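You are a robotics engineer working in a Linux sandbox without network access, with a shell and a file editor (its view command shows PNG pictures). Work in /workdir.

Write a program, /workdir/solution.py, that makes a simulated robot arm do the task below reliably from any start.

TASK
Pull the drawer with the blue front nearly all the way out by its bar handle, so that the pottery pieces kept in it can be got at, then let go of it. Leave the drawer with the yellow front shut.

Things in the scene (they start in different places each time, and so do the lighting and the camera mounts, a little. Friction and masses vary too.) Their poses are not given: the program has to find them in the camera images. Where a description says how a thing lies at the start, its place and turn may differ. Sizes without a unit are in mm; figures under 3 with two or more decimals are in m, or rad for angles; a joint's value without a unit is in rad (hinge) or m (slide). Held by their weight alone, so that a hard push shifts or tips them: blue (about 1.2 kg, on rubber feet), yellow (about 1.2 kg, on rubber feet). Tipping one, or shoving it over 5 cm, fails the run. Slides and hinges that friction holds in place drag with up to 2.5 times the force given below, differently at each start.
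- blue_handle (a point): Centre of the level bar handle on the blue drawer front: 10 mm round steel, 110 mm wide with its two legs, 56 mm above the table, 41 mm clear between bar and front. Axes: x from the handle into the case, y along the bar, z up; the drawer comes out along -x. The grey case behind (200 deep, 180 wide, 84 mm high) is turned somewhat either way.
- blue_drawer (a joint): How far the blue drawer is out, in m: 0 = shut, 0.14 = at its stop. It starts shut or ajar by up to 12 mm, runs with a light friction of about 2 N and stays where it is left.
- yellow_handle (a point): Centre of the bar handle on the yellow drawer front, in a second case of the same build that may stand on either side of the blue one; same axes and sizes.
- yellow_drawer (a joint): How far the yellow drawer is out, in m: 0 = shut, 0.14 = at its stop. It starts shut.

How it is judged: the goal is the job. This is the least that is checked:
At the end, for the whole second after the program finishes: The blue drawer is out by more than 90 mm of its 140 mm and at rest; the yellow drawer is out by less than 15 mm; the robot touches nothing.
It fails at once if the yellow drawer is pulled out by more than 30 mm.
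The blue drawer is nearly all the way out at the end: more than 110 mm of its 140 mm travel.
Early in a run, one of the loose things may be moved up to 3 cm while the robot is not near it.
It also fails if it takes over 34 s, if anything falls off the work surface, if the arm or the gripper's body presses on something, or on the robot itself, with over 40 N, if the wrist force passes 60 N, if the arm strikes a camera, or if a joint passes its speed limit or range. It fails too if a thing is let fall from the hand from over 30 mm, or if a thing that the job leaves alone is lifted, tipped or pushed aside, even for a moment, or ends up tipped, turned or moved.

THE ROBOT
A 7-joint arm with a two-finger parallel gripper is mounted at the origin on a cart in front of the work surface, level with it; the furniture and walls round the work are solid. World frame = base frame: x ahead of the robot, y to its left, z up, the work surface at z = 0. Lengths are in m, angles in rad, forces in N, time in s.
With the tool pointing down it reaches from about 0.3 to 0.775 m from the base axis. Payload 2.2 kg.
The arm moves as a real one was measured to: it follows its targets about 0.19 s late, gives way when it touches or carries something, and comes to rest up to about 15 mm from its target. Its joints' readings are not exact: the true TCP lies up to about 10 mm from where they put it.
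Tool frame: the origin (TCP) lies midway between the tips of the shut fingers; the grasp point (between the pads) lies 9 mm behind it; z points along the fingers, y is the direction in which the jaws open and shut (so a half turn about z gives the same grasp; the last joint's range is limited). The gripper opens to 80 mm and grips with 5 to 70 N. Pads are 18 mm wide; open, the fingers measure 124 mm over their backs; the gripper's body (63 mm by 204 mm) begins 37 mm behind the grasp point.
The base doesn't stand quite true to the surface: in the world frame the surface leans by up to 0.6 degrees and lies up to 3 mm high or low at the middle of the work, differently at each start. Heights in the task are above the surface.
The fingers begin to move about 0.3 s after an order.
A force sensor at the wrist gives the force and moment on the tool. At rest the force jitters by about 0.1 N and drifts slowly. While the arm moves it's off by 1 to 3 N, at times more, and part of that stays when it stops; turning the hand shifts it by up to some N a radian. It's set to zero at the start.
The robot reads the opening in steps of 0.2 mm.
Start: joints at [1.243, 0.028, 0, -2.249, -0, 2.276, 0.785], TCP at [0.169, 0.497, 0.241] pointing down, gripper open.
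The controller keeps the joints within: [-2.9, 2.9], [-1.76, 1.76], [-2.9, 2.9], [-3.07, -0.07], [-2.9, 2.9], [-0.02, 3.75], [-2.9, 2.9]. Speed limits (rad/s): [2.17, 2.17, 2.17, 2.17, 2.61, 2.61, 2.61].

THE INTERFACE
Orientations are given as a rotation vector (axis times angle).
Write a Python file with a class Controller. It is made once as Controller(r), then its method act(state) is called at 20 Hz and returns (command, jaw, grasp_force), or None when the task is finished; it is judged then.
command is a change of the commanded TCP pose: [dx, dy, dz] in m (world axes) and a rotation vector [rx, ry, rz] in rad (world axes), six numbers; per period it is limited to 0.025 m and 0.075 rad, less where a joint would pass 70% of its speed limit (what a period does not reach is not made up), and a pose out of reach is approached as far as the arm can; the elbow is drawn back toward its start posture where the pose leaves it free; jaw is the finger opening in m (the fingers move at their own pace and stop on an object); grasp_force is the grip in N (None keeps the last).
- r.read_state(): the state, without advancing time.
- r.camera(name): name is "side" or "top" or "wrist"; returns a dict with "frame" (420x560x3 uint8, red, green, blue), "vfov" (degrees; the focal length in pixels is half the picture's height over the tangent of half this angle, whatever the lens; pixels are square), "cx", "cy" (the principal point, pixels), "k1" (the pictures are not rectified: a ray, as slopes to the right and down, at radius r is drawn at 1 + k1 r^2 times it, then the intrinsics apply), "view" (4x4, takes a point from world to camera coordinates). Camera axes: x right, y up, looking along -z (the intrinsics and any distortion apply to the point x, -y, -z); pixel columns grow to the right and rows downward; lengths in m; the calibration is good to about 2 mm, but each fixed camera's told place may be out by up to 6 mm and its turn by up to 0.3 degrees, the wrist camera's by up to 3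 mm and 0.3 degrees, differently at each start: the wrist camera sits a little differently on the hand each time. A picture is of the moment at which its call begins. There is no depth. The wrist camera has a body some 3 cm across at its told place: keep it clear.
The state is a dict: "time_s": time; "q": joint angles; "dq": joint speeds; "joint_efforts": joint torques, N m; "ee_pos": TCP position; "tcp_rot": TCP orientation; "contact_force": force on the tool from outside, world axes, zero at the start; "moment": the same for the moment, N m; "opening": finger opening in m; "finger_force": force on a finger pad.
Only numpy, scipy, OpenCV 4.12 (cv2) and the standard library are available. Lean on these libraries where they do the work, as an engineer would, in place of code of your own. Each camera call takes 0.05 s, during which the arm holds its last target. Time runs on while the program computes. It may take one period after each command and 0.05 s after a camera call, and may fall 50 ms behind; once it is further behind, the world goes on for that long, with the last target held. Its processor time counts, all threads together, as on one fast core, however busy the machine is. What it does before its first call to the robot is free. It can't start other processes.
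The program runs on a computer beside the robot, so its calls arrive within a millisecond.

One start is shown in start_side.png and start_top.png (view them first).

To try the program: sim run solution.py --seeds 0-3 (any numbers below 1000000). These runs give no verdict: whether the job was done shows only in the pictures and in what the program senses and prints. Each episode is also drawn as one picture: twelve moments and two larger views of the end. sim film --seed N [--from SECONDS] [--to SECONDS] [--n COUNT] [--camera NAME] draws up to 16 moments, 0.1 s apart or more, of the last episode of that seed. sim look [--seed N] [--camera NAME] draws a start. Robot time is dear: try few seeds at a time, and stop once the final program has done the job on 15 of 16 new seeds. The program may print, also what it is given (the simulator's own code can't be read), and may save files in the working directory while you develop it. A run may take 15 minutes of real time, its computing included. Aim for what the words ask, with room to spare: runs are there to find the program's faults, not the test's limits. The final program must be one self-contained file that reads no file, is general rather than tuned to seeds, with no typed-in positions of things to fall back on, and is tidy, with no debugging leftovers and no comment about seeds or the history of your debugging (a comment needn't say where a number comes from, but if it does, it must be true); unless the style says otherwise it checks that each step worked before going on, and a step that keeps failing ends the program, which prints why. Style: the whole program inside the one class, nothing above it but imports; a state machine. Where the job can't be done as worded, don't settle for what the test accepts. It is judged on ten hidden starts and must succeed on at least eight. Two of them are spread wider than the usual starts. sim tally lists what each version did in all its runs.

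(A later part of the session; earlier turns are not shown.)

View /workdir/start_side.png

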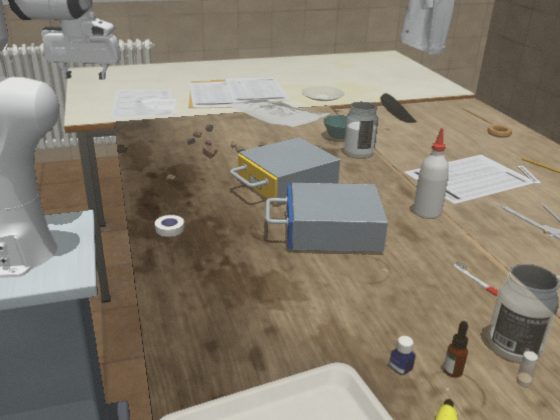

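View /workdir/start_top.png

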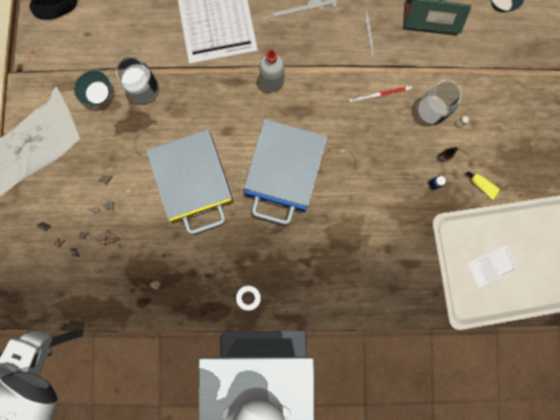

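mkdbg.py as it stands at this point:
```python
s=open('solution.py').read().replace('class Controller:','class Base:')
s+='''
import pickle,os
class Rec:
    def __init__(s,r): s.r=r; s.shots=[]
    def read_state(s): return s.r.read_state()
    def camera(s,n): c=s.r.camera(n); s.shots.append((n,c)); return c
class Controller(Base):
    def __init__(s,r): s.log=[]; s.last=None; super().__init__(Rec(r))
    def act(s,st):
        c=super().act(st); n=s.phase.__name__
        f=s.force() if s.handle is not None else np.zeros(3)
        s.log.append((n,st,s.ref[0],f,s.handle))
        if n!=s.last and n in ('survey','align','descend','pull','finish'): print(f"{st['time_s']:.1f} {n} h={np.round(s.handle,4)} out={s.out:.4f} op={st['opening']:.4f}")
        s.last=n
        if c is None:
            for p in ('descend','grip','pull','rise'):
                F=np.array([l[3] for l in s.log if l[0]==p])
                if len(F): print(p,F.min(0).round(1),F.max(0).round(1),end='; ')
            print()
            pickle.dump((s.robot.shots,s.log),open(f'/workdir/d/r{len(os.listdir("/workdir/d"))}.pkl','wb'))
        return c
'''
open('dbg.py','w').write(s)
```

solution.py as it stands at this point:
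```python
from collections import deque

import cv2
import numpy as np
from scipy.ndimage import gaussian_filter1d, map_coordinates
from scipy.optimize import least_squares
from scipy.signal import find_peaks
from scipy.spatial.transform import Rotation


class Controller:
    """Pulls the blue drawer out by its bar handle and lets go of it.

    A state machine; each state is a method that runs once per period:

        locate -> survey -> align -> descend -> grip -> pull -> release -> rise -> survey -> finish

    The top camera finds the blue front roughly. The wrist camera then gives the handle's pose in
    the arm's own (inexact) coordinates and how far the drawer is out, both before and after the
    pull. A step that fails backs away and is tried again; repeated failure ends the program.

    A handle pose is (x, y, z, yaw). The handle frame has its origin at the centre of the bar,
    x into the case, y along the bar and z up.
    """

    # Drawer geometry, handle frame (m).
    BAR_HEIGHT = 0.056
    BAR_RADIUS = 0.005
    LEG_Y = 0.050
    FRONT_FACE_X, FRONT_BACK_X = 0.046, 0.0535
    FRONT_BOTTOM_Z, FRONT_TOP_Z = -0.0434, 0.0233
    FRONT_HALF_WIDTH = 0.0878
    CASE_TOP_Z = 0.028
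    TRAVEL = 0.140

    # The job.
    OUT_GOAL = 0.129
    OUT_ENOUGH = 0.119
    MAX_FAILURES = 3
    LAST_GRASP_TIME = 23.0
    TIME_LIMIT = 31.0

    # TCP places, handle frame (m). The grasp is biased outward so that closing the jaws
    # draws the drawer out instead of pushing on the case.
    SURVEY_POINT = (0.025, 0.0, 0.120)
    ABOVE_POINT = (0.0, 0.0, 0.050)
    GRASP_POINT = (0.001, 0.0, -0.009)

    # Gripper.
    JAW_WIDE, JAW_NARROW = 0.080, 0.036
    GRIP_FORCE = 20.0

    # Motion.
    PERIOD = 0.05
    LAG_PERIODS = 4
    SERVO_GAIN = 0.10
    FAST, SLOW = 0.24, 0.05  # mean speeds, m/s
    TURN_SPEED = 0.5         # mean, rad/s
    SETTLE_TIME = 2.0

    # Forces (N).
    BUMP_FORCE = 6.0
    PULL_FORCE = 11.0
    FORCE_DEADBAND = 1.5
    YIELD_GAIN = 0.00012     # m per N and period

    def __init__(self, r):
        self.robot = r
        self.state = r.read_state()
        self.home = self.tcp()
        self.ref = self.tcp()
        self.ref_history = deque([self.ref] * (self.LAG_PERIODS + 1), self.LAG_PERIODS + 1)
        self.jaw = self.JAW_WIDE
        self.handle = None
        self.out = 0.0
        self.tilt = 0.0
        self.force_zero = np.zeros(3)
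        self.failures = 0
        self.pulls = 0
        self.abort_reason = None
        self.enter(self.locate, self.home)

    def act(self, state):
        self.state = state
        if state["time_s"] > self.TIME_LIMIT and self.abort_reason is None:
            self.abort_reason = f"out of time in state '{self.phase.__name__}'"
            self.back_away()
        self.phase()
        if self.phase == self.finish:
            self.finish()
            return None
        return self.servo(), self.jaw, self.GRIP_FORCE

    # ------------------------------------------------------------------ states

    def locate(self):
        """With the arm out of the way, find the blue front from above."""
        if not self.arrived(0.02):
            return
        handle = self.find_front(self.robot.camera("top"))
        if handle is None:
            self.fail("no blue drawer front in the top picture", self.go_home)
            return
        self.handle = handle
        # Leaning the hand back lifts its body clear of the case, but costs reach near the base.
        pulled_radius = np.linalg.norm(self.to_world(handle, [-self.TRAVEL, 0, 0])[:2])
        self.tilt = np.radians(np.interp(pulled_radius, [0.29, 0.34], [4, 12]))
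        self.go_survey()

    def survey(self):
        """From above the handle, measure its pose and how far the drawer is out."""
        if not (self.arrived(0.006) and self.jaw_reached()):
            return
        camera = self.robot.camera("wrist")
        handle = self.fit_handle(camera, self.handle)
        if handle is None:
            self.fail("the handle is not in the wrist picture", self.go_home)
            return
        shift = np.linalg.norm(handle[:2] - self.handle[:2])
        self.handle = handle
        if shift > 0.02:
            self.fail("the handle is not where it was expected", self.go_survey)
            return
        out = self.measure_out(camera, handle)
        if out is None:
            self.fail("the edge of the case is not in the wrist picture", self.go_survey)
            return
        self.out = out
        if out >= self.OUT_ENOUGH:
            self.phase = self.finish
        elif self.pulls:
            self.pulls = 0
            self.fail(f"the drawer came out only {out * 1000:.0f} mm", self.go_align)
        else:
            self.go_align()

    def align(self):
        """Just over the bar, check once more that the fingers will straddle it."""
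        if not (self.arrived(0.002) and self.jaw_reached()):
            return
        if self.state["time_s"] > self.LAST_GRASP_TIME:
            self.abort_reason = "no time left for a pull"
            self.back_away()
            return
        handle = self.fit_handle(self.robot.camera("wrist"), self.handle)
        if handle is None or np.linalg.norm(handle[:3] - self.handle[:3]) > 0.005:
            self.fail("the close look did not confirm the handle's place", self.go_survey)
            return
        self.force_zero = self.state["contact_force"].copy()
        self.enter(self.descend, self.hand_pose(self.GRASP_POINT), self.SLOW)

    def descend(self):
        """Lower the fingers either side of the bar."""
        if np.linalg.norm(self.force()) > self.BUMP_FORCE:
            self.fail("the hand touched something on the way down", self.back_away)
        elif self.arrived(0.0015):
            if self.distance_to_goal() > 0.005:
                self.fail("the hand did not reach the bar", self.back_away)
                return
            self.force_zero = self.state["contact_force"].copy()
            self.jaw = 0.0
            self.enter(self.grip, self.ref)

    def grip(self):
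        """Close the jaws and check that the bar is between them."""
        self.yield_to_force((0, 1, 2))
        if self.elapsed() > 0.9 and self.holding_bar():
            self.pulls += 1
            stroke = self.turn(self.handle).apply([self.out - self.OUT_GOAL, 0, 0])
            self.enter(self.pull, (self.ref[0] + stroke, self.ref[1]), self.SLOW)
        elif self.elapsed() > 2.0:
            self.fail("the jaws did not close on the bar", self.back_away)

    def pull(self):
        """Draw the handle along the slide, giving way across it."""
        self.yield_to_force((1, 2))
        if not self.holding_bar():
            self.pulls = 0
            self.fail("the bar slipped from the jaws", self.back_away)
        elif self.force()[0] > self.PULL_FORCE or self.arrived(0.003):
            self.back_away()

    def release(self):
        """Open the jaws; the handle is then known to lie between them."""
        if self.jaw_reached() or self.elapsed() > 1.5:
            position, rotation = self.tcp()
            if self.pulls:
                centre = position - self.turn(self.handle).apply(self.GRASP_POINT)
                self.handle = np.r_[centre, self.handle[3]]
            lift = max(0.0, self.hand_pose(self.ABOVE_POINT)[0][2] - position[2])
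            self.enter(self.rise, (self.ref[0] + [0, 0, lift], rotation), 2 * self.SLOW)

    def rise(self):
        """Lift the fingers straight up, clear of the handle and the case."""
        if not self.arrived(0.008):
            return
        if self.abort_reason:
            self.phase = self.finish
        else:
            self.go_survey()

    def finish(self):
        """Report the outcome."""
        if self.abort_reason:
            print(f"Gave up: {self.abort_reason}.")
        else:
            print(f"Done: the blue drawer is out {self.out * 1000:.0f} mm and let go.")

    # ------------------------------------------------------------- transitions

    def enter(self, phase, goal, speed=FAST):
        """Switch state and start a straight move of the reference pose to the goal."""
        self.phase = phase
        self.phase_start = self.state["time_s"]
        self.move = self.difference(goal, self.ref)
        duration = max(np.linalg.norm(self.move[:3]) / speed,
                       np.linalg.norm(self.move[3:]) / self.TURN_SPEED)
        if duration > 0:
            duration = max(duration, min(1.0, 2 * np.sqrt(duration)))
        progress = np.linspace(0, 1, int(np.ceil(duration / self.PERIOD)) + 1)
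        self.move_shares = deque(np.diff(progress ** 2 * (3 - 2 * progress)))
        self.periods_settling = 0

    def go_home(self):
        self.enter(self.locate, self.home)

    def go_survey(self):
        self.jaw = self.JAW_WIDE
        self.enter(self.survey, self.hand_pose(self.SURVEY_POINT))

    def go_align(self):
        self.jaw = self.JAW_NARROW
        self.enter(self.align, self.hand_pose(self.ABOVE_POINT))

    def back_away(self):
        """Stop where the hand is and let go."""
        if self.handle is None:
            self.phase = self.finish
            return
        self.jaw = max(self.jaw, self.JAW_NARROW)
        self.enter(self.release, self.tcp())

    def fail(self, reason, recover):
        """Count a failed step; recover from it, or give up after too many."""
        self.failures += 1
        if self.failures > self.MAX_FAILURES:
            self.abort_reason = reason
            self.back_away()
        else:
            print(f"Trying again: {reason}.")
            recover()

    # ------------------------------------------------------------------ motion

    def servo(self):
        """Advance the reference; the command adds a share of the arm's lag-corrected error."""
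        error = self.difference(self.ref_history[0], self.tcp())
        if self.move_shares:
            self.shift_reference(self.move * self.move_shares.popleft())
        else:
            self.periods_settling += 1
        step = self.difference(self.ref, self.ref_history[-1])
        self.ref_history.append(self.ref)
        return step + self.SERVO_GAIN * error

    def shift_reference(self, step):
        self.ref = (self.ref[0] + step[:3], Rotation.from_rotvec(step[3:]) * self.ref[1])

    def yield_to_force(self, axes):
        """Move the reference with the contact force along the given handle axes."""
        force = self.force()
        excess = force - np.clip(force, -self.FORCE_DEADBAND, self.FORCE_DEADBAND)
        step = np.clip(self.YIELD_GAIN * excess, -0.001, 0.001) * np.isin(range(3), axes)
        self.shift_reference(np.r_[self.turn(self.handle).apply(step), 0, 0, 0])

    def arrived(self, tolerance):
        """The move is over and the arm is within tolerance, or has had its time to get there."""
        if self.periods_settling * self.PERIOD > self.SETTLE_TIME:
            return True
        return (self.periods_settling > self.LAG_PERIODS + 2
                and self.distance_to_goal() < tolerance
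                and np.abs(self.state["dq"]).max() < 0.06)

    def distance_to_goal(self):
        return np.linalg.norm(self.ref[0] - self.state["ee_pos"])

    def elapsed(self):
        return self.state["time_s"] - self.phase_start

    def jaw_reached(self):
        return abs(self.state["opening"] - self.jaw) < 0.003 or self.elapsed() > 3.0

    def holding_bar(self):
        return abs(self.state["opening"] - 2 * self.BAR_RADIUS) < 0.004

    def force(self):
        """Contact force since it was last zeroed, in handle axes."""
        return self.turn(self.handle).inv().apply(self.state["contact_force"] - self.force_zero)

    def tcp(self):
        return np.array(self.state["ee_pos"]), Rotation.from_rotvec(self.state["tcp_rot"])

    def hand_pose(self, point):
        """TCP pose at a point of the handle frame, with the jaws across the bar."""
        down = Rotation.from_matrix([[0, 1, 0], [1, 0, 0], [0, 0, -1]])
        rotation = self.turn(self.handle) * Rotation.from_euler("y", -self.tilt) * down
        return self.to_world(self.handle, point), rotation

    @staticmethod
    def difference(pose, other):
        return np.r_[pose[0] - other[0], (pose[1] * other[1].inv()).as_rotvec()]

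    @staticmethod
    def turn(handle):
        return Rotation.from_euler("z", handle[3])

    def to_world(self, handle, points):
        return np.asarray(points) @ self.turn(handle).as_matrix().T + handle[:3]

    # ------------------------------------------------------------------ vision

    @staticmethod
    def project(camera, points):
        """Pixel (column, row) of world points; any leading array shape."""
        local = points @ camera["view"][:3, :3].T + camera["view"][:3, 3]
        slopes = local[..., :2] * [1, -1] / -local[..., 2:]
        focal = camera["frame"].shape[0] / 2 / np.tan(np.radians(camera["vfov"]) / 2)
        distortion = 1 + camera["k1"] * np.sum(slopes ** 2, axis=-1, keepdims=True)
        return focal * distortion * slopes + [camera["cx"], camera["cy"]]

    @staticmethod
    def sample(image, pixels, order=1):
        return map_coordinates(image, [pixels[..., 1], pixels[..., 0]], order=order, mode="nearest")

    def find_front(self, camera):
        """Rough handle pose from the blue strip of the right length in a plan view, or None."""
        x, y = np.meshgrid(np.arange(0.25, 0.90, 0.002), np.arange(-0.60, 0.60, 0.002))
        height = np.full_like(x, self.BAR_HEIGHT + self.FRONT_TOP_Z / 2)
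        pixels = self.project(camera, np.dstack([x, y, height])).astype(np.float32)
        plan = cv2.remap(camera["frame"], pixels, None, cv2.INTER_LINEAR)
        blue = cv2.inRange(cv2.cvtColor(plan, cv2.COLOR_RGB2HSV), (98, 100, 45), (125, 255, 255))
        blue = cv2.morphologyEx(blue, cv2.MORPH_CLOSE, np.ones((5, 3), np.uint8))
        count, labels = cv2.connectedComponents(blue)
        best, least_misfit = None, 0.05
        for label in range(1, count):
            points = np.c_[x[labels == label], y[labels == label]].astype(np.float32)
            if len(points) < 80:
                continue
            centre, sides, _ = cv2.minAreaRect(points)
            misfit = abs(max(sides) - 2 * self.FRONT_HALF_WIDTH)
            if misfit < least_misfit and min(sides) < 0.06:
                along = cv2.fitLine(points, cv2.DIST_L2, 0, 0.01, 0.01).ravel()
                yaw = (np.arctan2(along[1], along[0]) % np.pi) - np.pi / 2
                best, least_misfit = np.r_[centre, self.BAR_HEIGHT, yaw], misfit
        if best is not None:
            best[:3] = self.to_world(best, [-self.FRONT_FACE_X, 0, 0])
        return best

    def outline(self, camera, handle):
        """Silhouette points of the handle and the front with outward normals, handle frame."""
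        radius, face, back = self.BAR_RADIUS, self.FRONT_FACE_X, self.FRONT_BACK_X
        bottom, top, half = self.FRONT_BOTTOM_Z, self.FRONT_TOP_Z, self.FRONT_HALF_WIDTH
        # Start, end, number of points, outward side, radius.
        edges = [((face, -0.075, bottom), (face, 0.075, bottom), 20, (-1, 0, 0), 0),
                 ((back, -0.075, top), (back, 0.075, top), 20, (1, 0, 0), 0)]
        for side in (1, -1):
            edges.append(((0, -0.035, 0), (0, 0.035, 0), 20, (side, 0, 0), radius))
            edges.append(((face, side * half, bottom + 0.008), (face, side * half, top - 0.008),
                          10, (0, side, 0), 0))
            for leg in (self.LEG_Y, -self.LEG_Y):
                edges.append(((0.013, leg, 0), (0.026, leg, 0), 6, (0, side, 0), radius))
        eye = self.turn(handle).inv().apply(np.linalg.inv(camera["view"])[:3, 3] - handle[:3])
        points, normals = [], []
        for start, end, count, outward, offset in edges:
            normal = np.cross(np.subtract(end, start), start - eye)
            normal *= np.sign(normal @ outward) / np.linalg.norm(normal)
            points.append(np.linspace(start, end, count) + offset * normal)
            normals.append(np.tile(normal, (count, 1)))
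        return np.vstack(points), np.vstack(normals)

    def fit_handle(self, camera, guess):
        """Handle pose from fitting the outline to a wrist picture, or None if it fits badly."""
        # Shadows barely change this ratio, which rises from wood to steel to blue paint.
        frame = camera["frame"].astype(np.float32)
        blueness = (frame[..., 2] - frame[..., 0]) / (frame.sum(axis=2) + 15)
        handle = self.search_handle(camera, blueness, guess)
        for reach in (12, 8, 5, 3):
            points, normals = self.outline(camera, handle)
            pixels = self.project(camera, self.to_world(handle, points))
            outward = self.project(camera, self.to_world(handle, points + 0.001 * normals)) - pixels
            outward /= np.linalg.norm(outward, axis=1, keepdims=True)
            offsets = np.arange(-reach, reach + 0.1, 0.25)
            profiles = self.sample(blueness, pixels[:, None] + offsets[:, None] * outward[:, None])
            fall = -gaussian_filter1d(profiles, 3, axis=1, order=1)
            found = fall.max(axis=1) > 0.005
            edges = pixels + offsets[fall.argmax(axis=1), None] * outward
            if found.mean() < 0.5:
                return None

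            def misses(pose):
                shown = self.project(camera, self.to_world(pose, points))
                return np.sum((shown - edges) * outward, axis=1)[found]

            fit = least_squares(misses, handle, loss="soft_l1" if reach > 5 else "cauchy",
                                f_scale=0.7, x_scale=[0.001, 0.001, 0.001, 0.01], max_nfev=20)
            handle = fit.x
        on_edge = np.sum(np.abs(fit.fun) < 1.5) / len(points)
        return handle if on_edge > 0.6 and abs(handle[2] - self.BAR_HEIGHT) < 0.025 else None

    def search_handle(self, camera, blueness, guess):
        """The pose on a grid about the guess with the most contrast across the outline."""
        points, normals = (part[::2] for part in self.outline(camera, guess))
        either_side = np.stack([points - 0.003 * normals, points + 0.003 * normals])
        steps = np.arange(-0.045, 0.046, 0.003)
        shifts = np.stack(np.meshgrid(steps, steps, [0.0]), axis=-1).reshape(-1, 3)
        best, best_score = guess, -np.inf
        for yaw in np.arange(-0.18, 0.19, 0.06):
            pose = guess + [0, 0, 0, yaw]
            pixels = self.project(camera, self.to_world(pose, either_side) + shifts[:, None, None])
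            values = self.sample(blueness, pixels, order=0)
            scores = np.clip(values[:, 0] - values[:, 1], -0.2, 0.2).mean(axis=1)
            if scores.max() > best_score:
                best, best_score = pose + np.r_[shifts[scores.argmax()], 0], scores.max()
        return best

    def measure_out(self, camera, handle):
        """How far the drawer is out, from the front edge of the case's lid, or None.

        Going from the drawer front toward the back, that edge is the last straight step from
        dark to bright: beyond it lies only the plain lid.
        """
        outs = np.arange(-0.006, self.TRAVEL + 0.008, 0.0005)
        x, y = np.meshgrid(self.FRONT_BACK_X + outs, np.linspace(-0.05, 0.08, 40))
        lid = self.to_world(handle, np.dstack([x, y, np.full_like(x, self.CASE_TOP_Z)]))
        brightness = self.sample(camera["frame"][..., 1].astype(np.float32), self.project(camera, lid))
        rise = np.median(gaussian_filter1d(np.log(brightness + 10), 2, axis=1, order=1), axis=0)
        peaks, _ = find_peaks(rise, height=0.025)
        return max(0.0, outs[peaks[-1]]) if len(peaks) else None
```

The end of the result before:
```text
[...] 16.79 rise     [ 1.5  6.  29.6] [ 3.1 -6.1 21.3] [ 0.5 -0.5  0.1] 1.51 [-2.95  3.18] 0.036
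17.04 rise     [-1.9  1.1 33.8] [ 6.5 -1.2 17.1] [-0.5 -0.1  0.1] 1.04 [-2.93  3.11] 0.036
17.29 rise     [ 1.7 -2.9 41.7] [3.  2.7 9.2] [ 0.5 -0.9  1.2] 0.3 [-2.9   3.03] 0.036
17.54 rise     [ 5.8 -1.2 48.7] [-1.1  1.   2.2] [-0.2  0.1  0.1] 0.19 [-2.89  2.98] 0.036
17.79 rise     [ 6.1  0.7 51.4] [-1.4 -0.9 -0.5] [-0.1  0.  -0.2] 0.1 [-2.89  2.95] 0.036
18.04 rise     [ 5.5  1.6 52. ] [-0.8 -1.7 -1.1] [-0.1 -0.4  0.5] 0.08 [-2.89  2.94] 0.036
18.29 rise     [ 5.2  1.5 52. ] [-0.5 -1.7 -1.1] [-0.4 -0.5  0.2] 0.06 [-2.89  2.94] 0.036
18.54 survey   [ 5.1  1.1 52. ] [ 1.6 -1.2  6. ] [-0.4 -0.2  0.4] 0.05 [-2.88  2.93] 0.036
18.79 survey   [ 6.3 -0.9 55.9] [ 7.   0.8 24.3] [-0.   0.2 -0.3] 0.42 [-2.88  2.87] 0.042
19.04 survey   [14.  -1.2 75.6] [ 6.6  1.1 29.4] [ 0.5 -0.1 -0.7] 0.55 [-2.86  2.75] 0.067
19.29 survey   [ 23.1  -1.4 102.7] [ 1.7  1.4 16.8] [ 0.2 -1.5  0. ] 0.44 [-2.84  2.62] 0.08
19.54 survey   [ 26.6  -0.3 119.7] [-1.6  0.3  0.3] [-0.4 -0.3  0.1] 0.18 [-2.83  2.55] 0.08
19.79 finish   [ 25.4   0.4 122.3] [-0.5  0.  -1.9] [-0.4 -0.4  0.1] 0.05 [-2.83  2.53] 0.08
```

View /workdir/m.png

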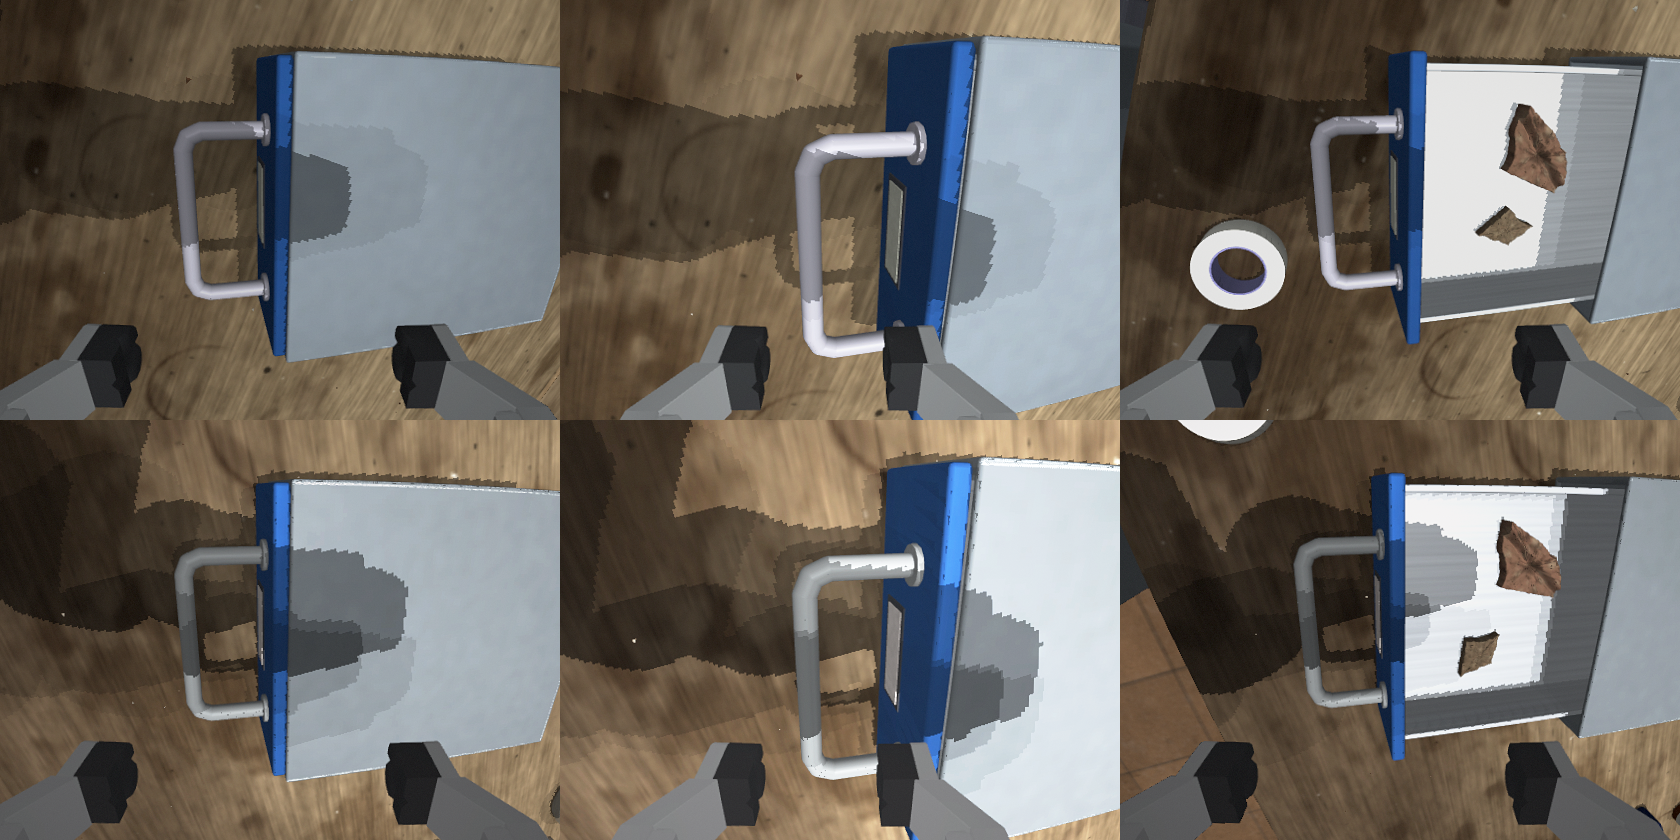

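```bash
cd /workdir; python3 -c "
import pickle,numpy as np
np.set_printoptions(suppress=True,linewidth=200)
for i in (4,5):
    sh,log=pickle.load(open(f'd/r{i}.pkl','rb'))
    for k,(n,st,ref,f,h) in enumerate(log):
        if k%20==0 or (n=='rise' and k%3==0): print(f\"{st['time_s']:.2f} {n:8}\",st['q'].round(2),st['ee_pos'].round(3))
"
```

```text
0.00 locate   [ 1.24  0.03  0.   -2.25 -0.    2.28  0.79] [0.169 0.496 0.24 ]
1.10 survey   [ 1.19  0.   -0.05 -2.32 -0.03  2.32  0.62] [0.216 0.457 0.226]
2.10 survey   [ 0.84 -0.08 -0.39 -2.57 -0.1   2.66 -0.47] [0.43  0.215 0.196]
3.10 survey   [ 0.63  0.12 -0.33 -2.42  0.12  2.74 -0.95] [0.512 0.153 0.174]
4.10 survey   [ 0.53  0.11 -0.24 -2.42  0.12  2.74 -0.96] [0.514 0.15  0.174]
5.15 align    [ 0.46  0.11 -0.17 -2.46  0.1   2.78 -0.96] [0.503 0.146 0.164]
6.15 descend  [ 0.39  0.2  -0.09 -2.52  0.11  2.92 -0.94] [0.489 0.139 0.116]
7.29 descend  [ 0.32  0.32 -0.02 -2.5   0.13  3.02 -0.94] [0.489 0.141 0.074]
8.29 descend  [ 0.29  0.37  0.01 -2.48  0.13  3.06 -0.95] [0.493 0.141 0.057]
9.29 descend  [ 0.28  0.37  0.01 -2.48  0.11  3.06 -0.95] [0.493 0.141 0.057]
10.29 grip     [ 0.28  0.37  0.01 -2.48  0.1   3.06 -0.94] [0.492 0.14  0.056]
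11.29 pull     [ 0.26  0.35  0.03 -2.54  0.09  3.1  -0.93] [0.476 0.134 0.056]
12.29 pull     [ 0.17  0.24  0.1  -2.76  0.08  3.21 -0.93] [0.406 0.111 0.056]
13.29 pull     [ 0.11  0.19  0.14 -2.88  0.05  3.28 -0.93] [0.369 0.097 0.056]
14.09 rise     [ 0.11  0.18  0.14 -2.89  0.05  3.28 -0.93] [0.365 0.095 0.054]
14.24 rise     [ 0.11  0.18  0.14 -2.89  0.05  3.28 -0.93] [0.366 0.095 0.055]
14.29 rise     [ 0.11  0.18  0.15 -2.89  0.05  3.28 -0.93] [0.366 0.095 0.057]
14.39 rise     [ 0.09  0.17  0.16 -2.89  0.04  3.28 -0.93] [0.369 0.097 0.061]
14.54 rise     [-0.01  0.13  0.26 -2.89  0.02  3.25 -0.92] [0.371 0.101 0.07 ]
14.69 rise     [-0.2   0.09  0.45 -2.9   0.04  3.21 -0.93] [0.372 0.103 0.081]
14.84 rise     [-0.35  0.06  0.64 -2.9   0.22  3.17 -1.06] [0.373 0.098 0.09 ]
14.99 rise     [-0.37  0.    0.7  -2.9   0.37  3.11 -1.17] [0.37  0.094 0.098]
15.14 rise     [-0.37 -0.05  0.71 -2.9   0.41  3.07 -1.19] [0.37  0.094 0.107]
15.29 rise     [-0.36 -0.07  0.71 -2.9   0.41  3.04 -1.19] [0.37  0.094 0.112]
16.29 survey   [-0.28 -0.26  0.64 -2.85  0.46  2.82 -1.21] [0.383 0.1   0.162]
17.29 survey   [-0.19 -0.32  0.52 -2.84  0.43  2.74 -1.18] [0.387 0.102 0.187]
18.29 survey   [-0.11 -0.3   0.43 -2.84  0.35  2.74 -1.13] [0.385 0.103 0.183]
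0.00 locate   [ 1.24  0.03  0.   -2.25  0.    2.28  0.79] [0.169 0.496 0.24 ]
1.21 survey   [ 1.21 -0.01 -0.03 -2.32 -0.01  2.29  0.74] [0.189 0.463 0.23 ]
2.21 survey   [ 0.84 -0.43 -0.3  -2.82 -0.29  2.44  0.27] [0.313 0.193 0.213]
3.21 survey   [ 0.53 -0.17 -0.75 -2.67 -0.23  2.72 -0.6 ] [ 0.444 -0.081  0.186]
4.21 survey   [ 0.28  0.09 -0.59 -2.48  0.14  2.75 -1.  ] [ 0.491 -0.162  0.171]
5.21 survey   [ 0.1   0.06 -0.41 -2.48  0.14  2.75 -1.01] [ 0.491 -0.162  0.176]
6.49 align    [-0.03  0.06 -0.29 -2.52  0.13  2.78 -1.01] [ 0.479 -0.159  0.167]
7.49 align    [-0.15  0.17 -0.15 -2.58  0.21  2.95 -1.07] [ 0.461 -0.159  0.111]
8.54 descend  [-0.24  0.22 -0.06 -2.58  0.21  3.01 -1.07] [ 0.46  -0.158  0.094]
9.54 descend  [-0.33  0.35  0.03 -2.54  0.22  3.1  -1.08] [ 0.465 -0.16   0.052]
10.54 descend  [-0.34  0.35  0.03 -2.54  0.19  3.1  -1.07] [ 0.465 -0.161  0.052]
11.54 grip     [-0.35  0.35  0.04 -2.54  0.16  3.1  -1.03] [ 0.463 -0.16   0.052]
12.54 pull     [-0.37  0.35  0.05 -2.56  0.13  3.12 -1.02] [ 0.46  -0.159  0.052]
13.54 pull     [-0.49  0.26  0.15 -2.76  0.11  3.22 -1.02] [ 0.396 -0.144  0.051]
14.54 pull     [-0.61  0.19  0.23 -2.92  0.05  3.32 -1.01] [ 0.34  -0.132  0.05 ]
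15.54 rise     [-0.61  0.19  0.23 -2.94  0.05  3.33 -1.  ] [ 0.333 -0.13   0.049]
15.69 rise     [-0.61  0.19  0.23 -2.94  0.05  3.33 -1.  ] [ 0.334 -0.13   0.05 ]
15.84 rise     [-0.63  0.18  0.24 -2.94  0.04  3.33 -1.  ] [ 0.335 -0.13   0.052]
15.99 rise     [-0.68  0.16  0.28 -2.95 -0.02  3.32 -0.95] [ 0.34  -0.128  0.059]
16.14 rise     [-0.83  0.12  0.4  -2.95 -0.17  3.28 -0.84] [ 0.344 -0.124  0.07 ]
16.29 rise     [-1.05  0.09  0.57 -2.95 -0.33  3.25 -0.73] [ 0.344 -0.126  0.079]
16.44 rise     [-1.29  0.08  0.77 -2.95 -0.45  3.23 -0.64] [ 0.341 -0.126  0.083]
16.54 rise     [-1.44  0.08  0.9  -2.95 -0.51  3.22 -0.59] [ 0.34  -0.125  0.084]
16.59 rise     [-1.52  0.08  0.97 -2.95 -0.54  3.21 -0.57] [ 0.339 -0.125  0.085]
16.74 rise     [-1.74  0.08  1.18 -2.95 -0.62  3.19 -0.51] [ 0.336 -0.124  0.087]
16.89 rise     [-1.97  0.08  1.39 -2.94 -0.72  3.16 -0.44] [ 0.333 -0.126  0.09 ]
17.04 rise     [-2.17  0.09  1.57 -2.93 -0.83  3.11 -0.35] [ 0.331 -0.128  0.092]
17.19 rise     [-2.28  0.13  1.66 -2.91 -0.9   3.06 -0.3 ] [ 0.331 -0.132  0.097]
17.34 rise     [-2.33  0.17  1.7  -2.9  -0.94  3.02 -0.28] [ 0.335 -0.133  0.102]
17.49 rise     [-2.35  0.21  1.71 -2.89 -0.96  2.99 -0.27] [ 0.337 -0.133  0.106]
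17.54 rise     [-2.35  0.22  1.72 -2.89 -0.97  2.98 -0.26] [ 0.338 -0.132  0.107]
17.64 rise     [-2.36  0.24  1.72 -2.89 -0.98  2.97 -0.26] [ 0.338 -0.132  0.109]
17.79 rise     [-2.36  0.25  1.72 -2.89 -1.    2.95 -0.25] [ 0.338 -0.131  0.11 ]
17.94 rise     [-2.37  0.26  1.72 -2.89 -1.01  2.95 -0.24] [ 0.338 -0.13   0.11 ]
18.09 rise     [-2.37  0.27  1.72 -2.89 -1.02  2.94 -0.23] [ 0.338 -0.13   0.11 ]
18.24 rise     [-2.37  0.27  1.72 -2.89 -1.04  2.94 -0.22] [ 0.338 -0.13   0.11 ]
18.54 survey   [-2.37  0.27  1.72 -2.88 -1.05  2.93 -0.21] [ 0.338 -0.13   0.111]
19.54 survey   [-2.53  0.63  1.96 -2.83 -1.03  2.55 -0.23] [ 0.358 -0.136  0.178]
```

```bash
cd /workdir; cat > ed.py <<'E'
s=open('solution.py').read()
def rep(a,b):
    global s
    assert s.count(a)==1,a
    s=s.replace(a,b)
rep("TIME_LIMIT = 31.0","TIME_LIMIT = 30.0")
rep("SURVEY_POINT = (0.025, 0.0, 0.120)","SURVEY_POINT = (0.015, 0.0, 0.120)")
rep("GRASP_POINT = (0.001, 0.0, -0.009)","GRASP_POINT = (-0.001, 0.0, -0.008)")
rep("PULL_FORCE = 11.0","PULL_FORCE = 10.0")
rep("""        self.home = self.tcp()
""","""        self.tcp_speed = 0.0
        self.home = self.tcp()
""")
rep("""        self.pulls = 0
        self.abort""","""        self.pulled = False
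        self.abort""")
rep("""        self.state = state
""","""        moved = np.linalg.norm(state["ee_pos"] - self.state["ee_pos"])
        self.tcp_speed = moved / max(state["time_s"] - self.state["time_s"], self.PERIOD)
        self.state = state
""")
rep("[0.29, 0.34], [4, 12]","[0.31, 0.39], [5, 12]")
rep("""        elif self.pulls:
            self.pulls = 0
""","""        elif self.pulled:
            self.pulled = False
""")
rep("""        self.force_zero = self.state["contact_force"].copy()
        self.enter(self.descend, self.hand_pose(self.GRASP_POINT), self.SLOW)""","""        self.handle = handle
        self.force_zero = self.state["contact_force"].copy()
        self.enter(self.descend, self.hand_pose(self.GRASP_POINT, self.tilt), self.SLOW)""")
rep("self.arrived(0.002) and","self.arrived(0.003) and")
rep("self.arrived(0.0015)","self.arrived(0.003)")
rep("""            self.pulls += 1
""","")
rep("""        if not self.holding_bar():
            self.pulls = 0
            self.fail("the bar slipped from the jaws", self.back_away)
        elif self.force()[0] > self.PULL_FORCE or self.arrived(0.003):
            self.back_away()
""","""        if not self.holding_bar():
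            self.fail("the bar slipped from the jaws", self.back_away)
            return
        drawn = self.GRASP_POINT[0] - self.to_handle(self.handle, self.state["ee_pos"])[0]
        self.handle = np.r_[self.to_world(self.handle, [-drawn, 0, 0]), self.handle[3]]
        self.out += drawn
        if self.force()[0] > self.PULL_FORCE or self.arrived(0.003):
            self.pulled = True
            self.back_away()
""")
a=s.index('        """Open the jaws; the handle');b=s.index("    def rise(")
s=s[:a]+'''        """Open the jaws, then leave upward; straightening the hand spares the folded elbow."""
        if self.jaw_reached():
            above, upright = self.hand_pose(self.ABOVE_POINT, 0.0)
            position = np.r_[self.ref[0][:2], max(self.ref[0][2], above[2])]
            self.enter(self.rise, (position, upright), self.SLOW)

'''+s[b:]
a=s.index('    def enter(');b=s.index("    def back_away(")
s=s[:a]+'''    def enter(self, phase, goal, speed=FAST, round_base=False):
        """Switch state and start a move of the reference pose, straight or bowed round the base."""
        self.phase = phase
        self.phase_start = self.state["time_s"]
        move = self.difference(goal, self.ref)
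        bow = np.zeros(6)
        if round_base:
            ends = np.array([self.ref[0][:2], goal[0][:2]])
            middle = ends.mean(axis=0)
            bow[:2] = middle * (np.linalg.norm(ends, axis=1).mean() / np.linalg.norm(middle) - 1)
        duration = max(np.linalg.norm(move[:3]) / speed, np.linalg.norm(move[3:]) / self.TURN_SPEED)
        duration = max(duration, min(1.0, 2 * np.sqrt(duration)))
        time = np.linspace(0, 1, int(np.ceil(duration / self.PERIOD)) + 1)[:, None]
        progress = time ** 2 * (3 - 2 * time)
        self.steps = deque(np.diff(progress * move + 4 * progress * (1 - progress) * bow, axis=0))
        self.periods_settling = 0

    def go_home(self):
        self.enter(self.locate, self.home, round_base=True)

    def go_survey(self):
        """The further out the drawer, the more the camera must stand over it to see the case."""
        self.jaw = self.JAW_WIDE
        point = np.add(self.SURVEY_POINT, [self.out / 2, 0, 0])
        pose = self.hand_pose(point, self.tilt * (1 - self.out / self.TRAVEL))
        self.enter(self.survey, pose, round_base=True)

    def go_align(self):
        self.jaw = self.JAW_NARROW
        self.enter(self.align, self.hand_pose(self.ABOVE_POINT, self.tilt))

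'''+s[b:]
rep("""        if self.move_shares:
            self.shift_reference(self.move * self.move_shares.popleft())""","""        if self.steps:
            self.shift_reference(self.steps.popleft())""")
rep('np.abs(self.state["dq"]).max() < 0.06)','self.tcp_speed < 0.008)')
rep("def hand_pose(self, point):","def hand_pose(self, point, tilt):")
rep('"y", -self.tilt)','"y", -tilt)')
rep("""    # ------------------------------------------------------------------ vision""","""    def to_handle(self, handle, points):
        return (points - handle[:3]) @ self.turn(handle).as_matrix()

    # ------------------------------------------------------------------ vision""")
rep("""        eye = self.turn(handle).inv().apply(np.linalg.inv(camera["view"])[:3, 3] - handle[:3])
""","")
rep("""        # Start, end, number of points, outward side, radius.
        edges = [((face, -0.075, bottom), (face, 0.075, bottom), 20, (-1, 0, 0), 0),
                 ((back, -0.075, top), (back, 0.075, top), 20, (1, 0, 0), 0)]
""","""        eye = self.to_handle(handle, np.linalg.inv(camera["view"])[:3, 3])
        # Start, end, number of points, outward side, radius.
        near = bottom if eye[0] < face else top
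        edges = [((face, -0.075, near), (face, 0.075, near), 20, (-1, 0, 0), 0)]
        if eye[0] < back:
            edges.append(((back, -0.075, top), (back, 0.075, top), 20, (1, 0, 0), 0))
""")
rep("""            edges.append(((face, side * half, bottom + 0.008), (face, side * half, top - 0.008),
                          10, (0, side, 0), 0))
""","""            if eye[0] < face - 0.015:
                edges.append(((face, side * half, bottom + 0.008), (face, side * half, top - 0.008),
                              10, (0, side, 0), 0))
""")
rep("""        Going from the drawer front toward the back, that edge is the last straight step from
        dark to bright: beyond it lies only the plain lid.""","""        It is sought near where it is expected. Going toward the back, it is the last straight
        step from dark to bright: beyond it lies only the plain lid.""")
rep("outs = np.arange(-0.006, self.TRAVEL + 0.008, 0.0005)","outs = self.out + np.arange(-0.025, 0.025, 0.0005)")
rep("""        rise = np.median(gaussian_filter1d(np.log(brightness + 10), 2, axis=1, order=1), axis=0)
        peaks, _ = find_peaks(rise, height=0.025)""","""        rise = gaussian_filter1d(np.log(brightness + 10), 2, axis=1, order=1)
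        peaks, _ = find_peaks(np.percentile(rise, 35, axis=0), height=0.015)""")
open('solution.py','w').write(s)
s=open('mkdbg.py').read()
rep("            print()\n","            Q=np.array([l[1]['q'] for l in s.log]); print('\\\\nq',Q.min(0).round(2),Q.max(0).round(2))\n")
open('mkdbg.py','w').write(s)
E
python3 ed.py; python3 mkdbg.py; sim run dbg.py --seeds 7; sim run dbg.py --seeds 0-1;  sim run dbg.py --seeds 3
```

```text
seed 7: ran (18.55 s, 0.4 s of it while the program computed)
  peaks (forces smoothed over 0.04 s; joint_speed as a share of its limit): {'wrist_N': 5.08, 'joint_speed': 0.31}
  printed:
    0.3 survey h=[ 0.4632 -0.1562  0.056  -0.2054] out=0.0000 op=0.0803
    4.5 align h=[ 0.4617 -0.1596  0.0627 -0.2211] out=0.0000 op=0.0800
    6.1 descend h=[ 0.4613 -0.1589  0.062  -0.2201] out=0.0000 op=0.0361
    8.9 pull h=[ 0.4613 -0.1589  0.062  -0.2201] out=0.0000 op=0.0094
    15.6 survey h=[ 0.3327 -0.1302  0.062  -0.2201] out=0.1318 op=0.0361
    Done: the blue drawer is out 134 mm and let go.
    17.1 finish h=[ 0.3308 -0.1308  0.0597 -0.2276] out=0.1343 op=0.0800
    descend [-1.3 -0.8 -0.4] [0.8 1.  1.2]; grip [-1.7 -0.2 -1.5] [2.6 0.5 1.2]; pull [-1.6 -1.6 -6.1] [3.7 1.9 3.7]; rise [-0.8 -0.9 -2.4] [1.2 0.9 2.5]; 
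    q [-0.57 -0.12 -0.5  -2.92 -0.06  2.28 -1.08] [ 1.24  0.34  0.22 -2.25  0.19  3.24  0.79]
seed 7 drawn, picture: /workdir/pics/film_7_7.png
1 run
seed 0: ran (16.2 s, 0.15 s of it while the program computed)
  peaks (forces smoothed over 0.04 s; joint_speed as a share of its limit): {'wrist_N': 5.1, 'joint_speed': 0.34}
  printed:
    0.3 survey h=[0.6167 0.0307 0.056  0.1031] out=0.0000 op=0.0803
    4.1 align h=[0.6169 0.0262 0.0669 0.0987] out=0.0000 op=0.0800
    5.5 descend h=[0.6166 0.0267 0.0666 0.1002] out=0.0000 op=0.0361
    8.2 pull h=[0.6166 0.0267 0.0666 0.1002] out=0.0000 op=0.0094
    13.3 survey h=[0.4866 0.0137 0.0666 0.1002] out=0.1307 op=0.0361
    Done: the blue drawer is out 133 mm and let go.
    14.8 finish h=[0.4851 0.012  0.0647 0.0909] out=0.1332 op=0.0800
    descend [-1.8 -1.  -0.6] [1.2 0.7 0.7]; grip [-1.9 -0.3 -1.1] [3.7 0.  2.5]; pull [-2.5 -1.9 -4.2] [5.1 0.5 3.1]; rise [-0.8 -1.4 -1.3] [0.8 1.4 0.8]; 
    q [-0.    0.03 -0.25 -2.57 -0.03  2.28 -0.93] [ 1.24  0.55  0.04 -2.07  0.14  3.1   0.79]
seed 1: ran (17.82 s, 0.38 s of it while the program computed)
  peaks (forces smoothed over 0.04 s; joint_speed as a share of its limit): {'wrist_N': 7.27, 'joint_speed': 0.37}
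  printed:
    0.3 survey h=[ 0.5705 -0.3217  0.056   0.2151] out=0.0000 op=0.0803
    5.5 align h=[ 0.5705 -0.3397  0.064   0.1915] out=0.0000 op=0.0800
    7.0 descend h=[ 0.5708 -0.3397  0.0621  0.1952] out=0.0000 op=0.0361
    9.7 pull h=[ 0.5708 -0.3397  0.0621  0.1952] out=0.0000 op=0.0094
    14.8 survey h=[ 0.4436 -0.3649  0.0621  0.1952] out=0.1296 op=0.0361
    Done: the blue drawer is out 132 mm and let go.
    16.5 finish h=[ 0.4382 -0.361   0.0647  0.1649] out=0.1316 op=0.0800
    descend [-1.1 -1.6 -1.1] [0.6 1.1 1.3]; grip [-0.3 -1.6 -1.6] [3.3 1.4 1.9]; pull [ 0.8 -2.6 -4.4] [5.6 4.3 5.4]; rise [-0.4 -0.4 -1.9] [1.4 1.3 2. ]; 
    q [-0.9   0.03 -0.32 -2.29 -0.02  2.28 -1.94] [ 1.24  0.67  0.19 -1.87  0.33  2.81  0.79]
seed 0 drawn, picture: /workdir/pics/film_9_0.png
seed 1 drawn, picture: /workdir/pics/film_9_1.png
2 run
seed 3: ran (21.89 s, 0.19 s of it while the program computed)
  peaks (forces smoothed over 0.04 s; joint_speed as a share of its limit): {'wrist_N': 6.61, 'joint_speed': 0.35}
  printed:
    0.3 survey h=[ 0.5189 -0.3315  0.056   0.0329] out=0.0000 op=0.0803
    5.4 align h=[ 0.5165 -0.3334  0.0609  0.0092] out=0.0000 op=0.0800
    6.8 descend h=[ 0.5168 -0.3328  0.06    0.0109] out=0.0000 op=0.0361
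    9.4 pull h=[ 0.5168 -0.3328  0.06    0.0109] out=0.0000 op=0.0094
    16.3 survey h=[ 0.3854 -0.3342  0.06    0.0109] out=0.1313 op=0.0361
    Trying again: the edge of the case is not in the wrist picture.
    Trying again: the edge of the case is not in the wrist picture.
    Trying again: the edge of the case is not in the wrist picture.
    Gave up: the edge of the case is not in the wrist picture.
    20.6 finish h=[ 0.3837 -0.3316  0.0584 -0.0049] out=0.1313 op=0.0800
    descend [-1.3 -2.  -0.9] [0.6 0.1 0.9]; grip [-0.8 -0.9 -1.3] [4.2 1.1 2.8]; pull [-1.  -0.8 -5.1] [5.1 3.4 5. ]; rise [-1.3 -0.7 -0.9] [1.6 1.2 1.3]; 
    q [-0.99  0.03 -0.35 -2.45 -0.03  2.28 -1.81] [ 1.24  0.57  0.26 -2.05  0.34  3.    0.79]
seed 3 drawn, picture: /workdir/pics/film_10_3.png
1 run
```

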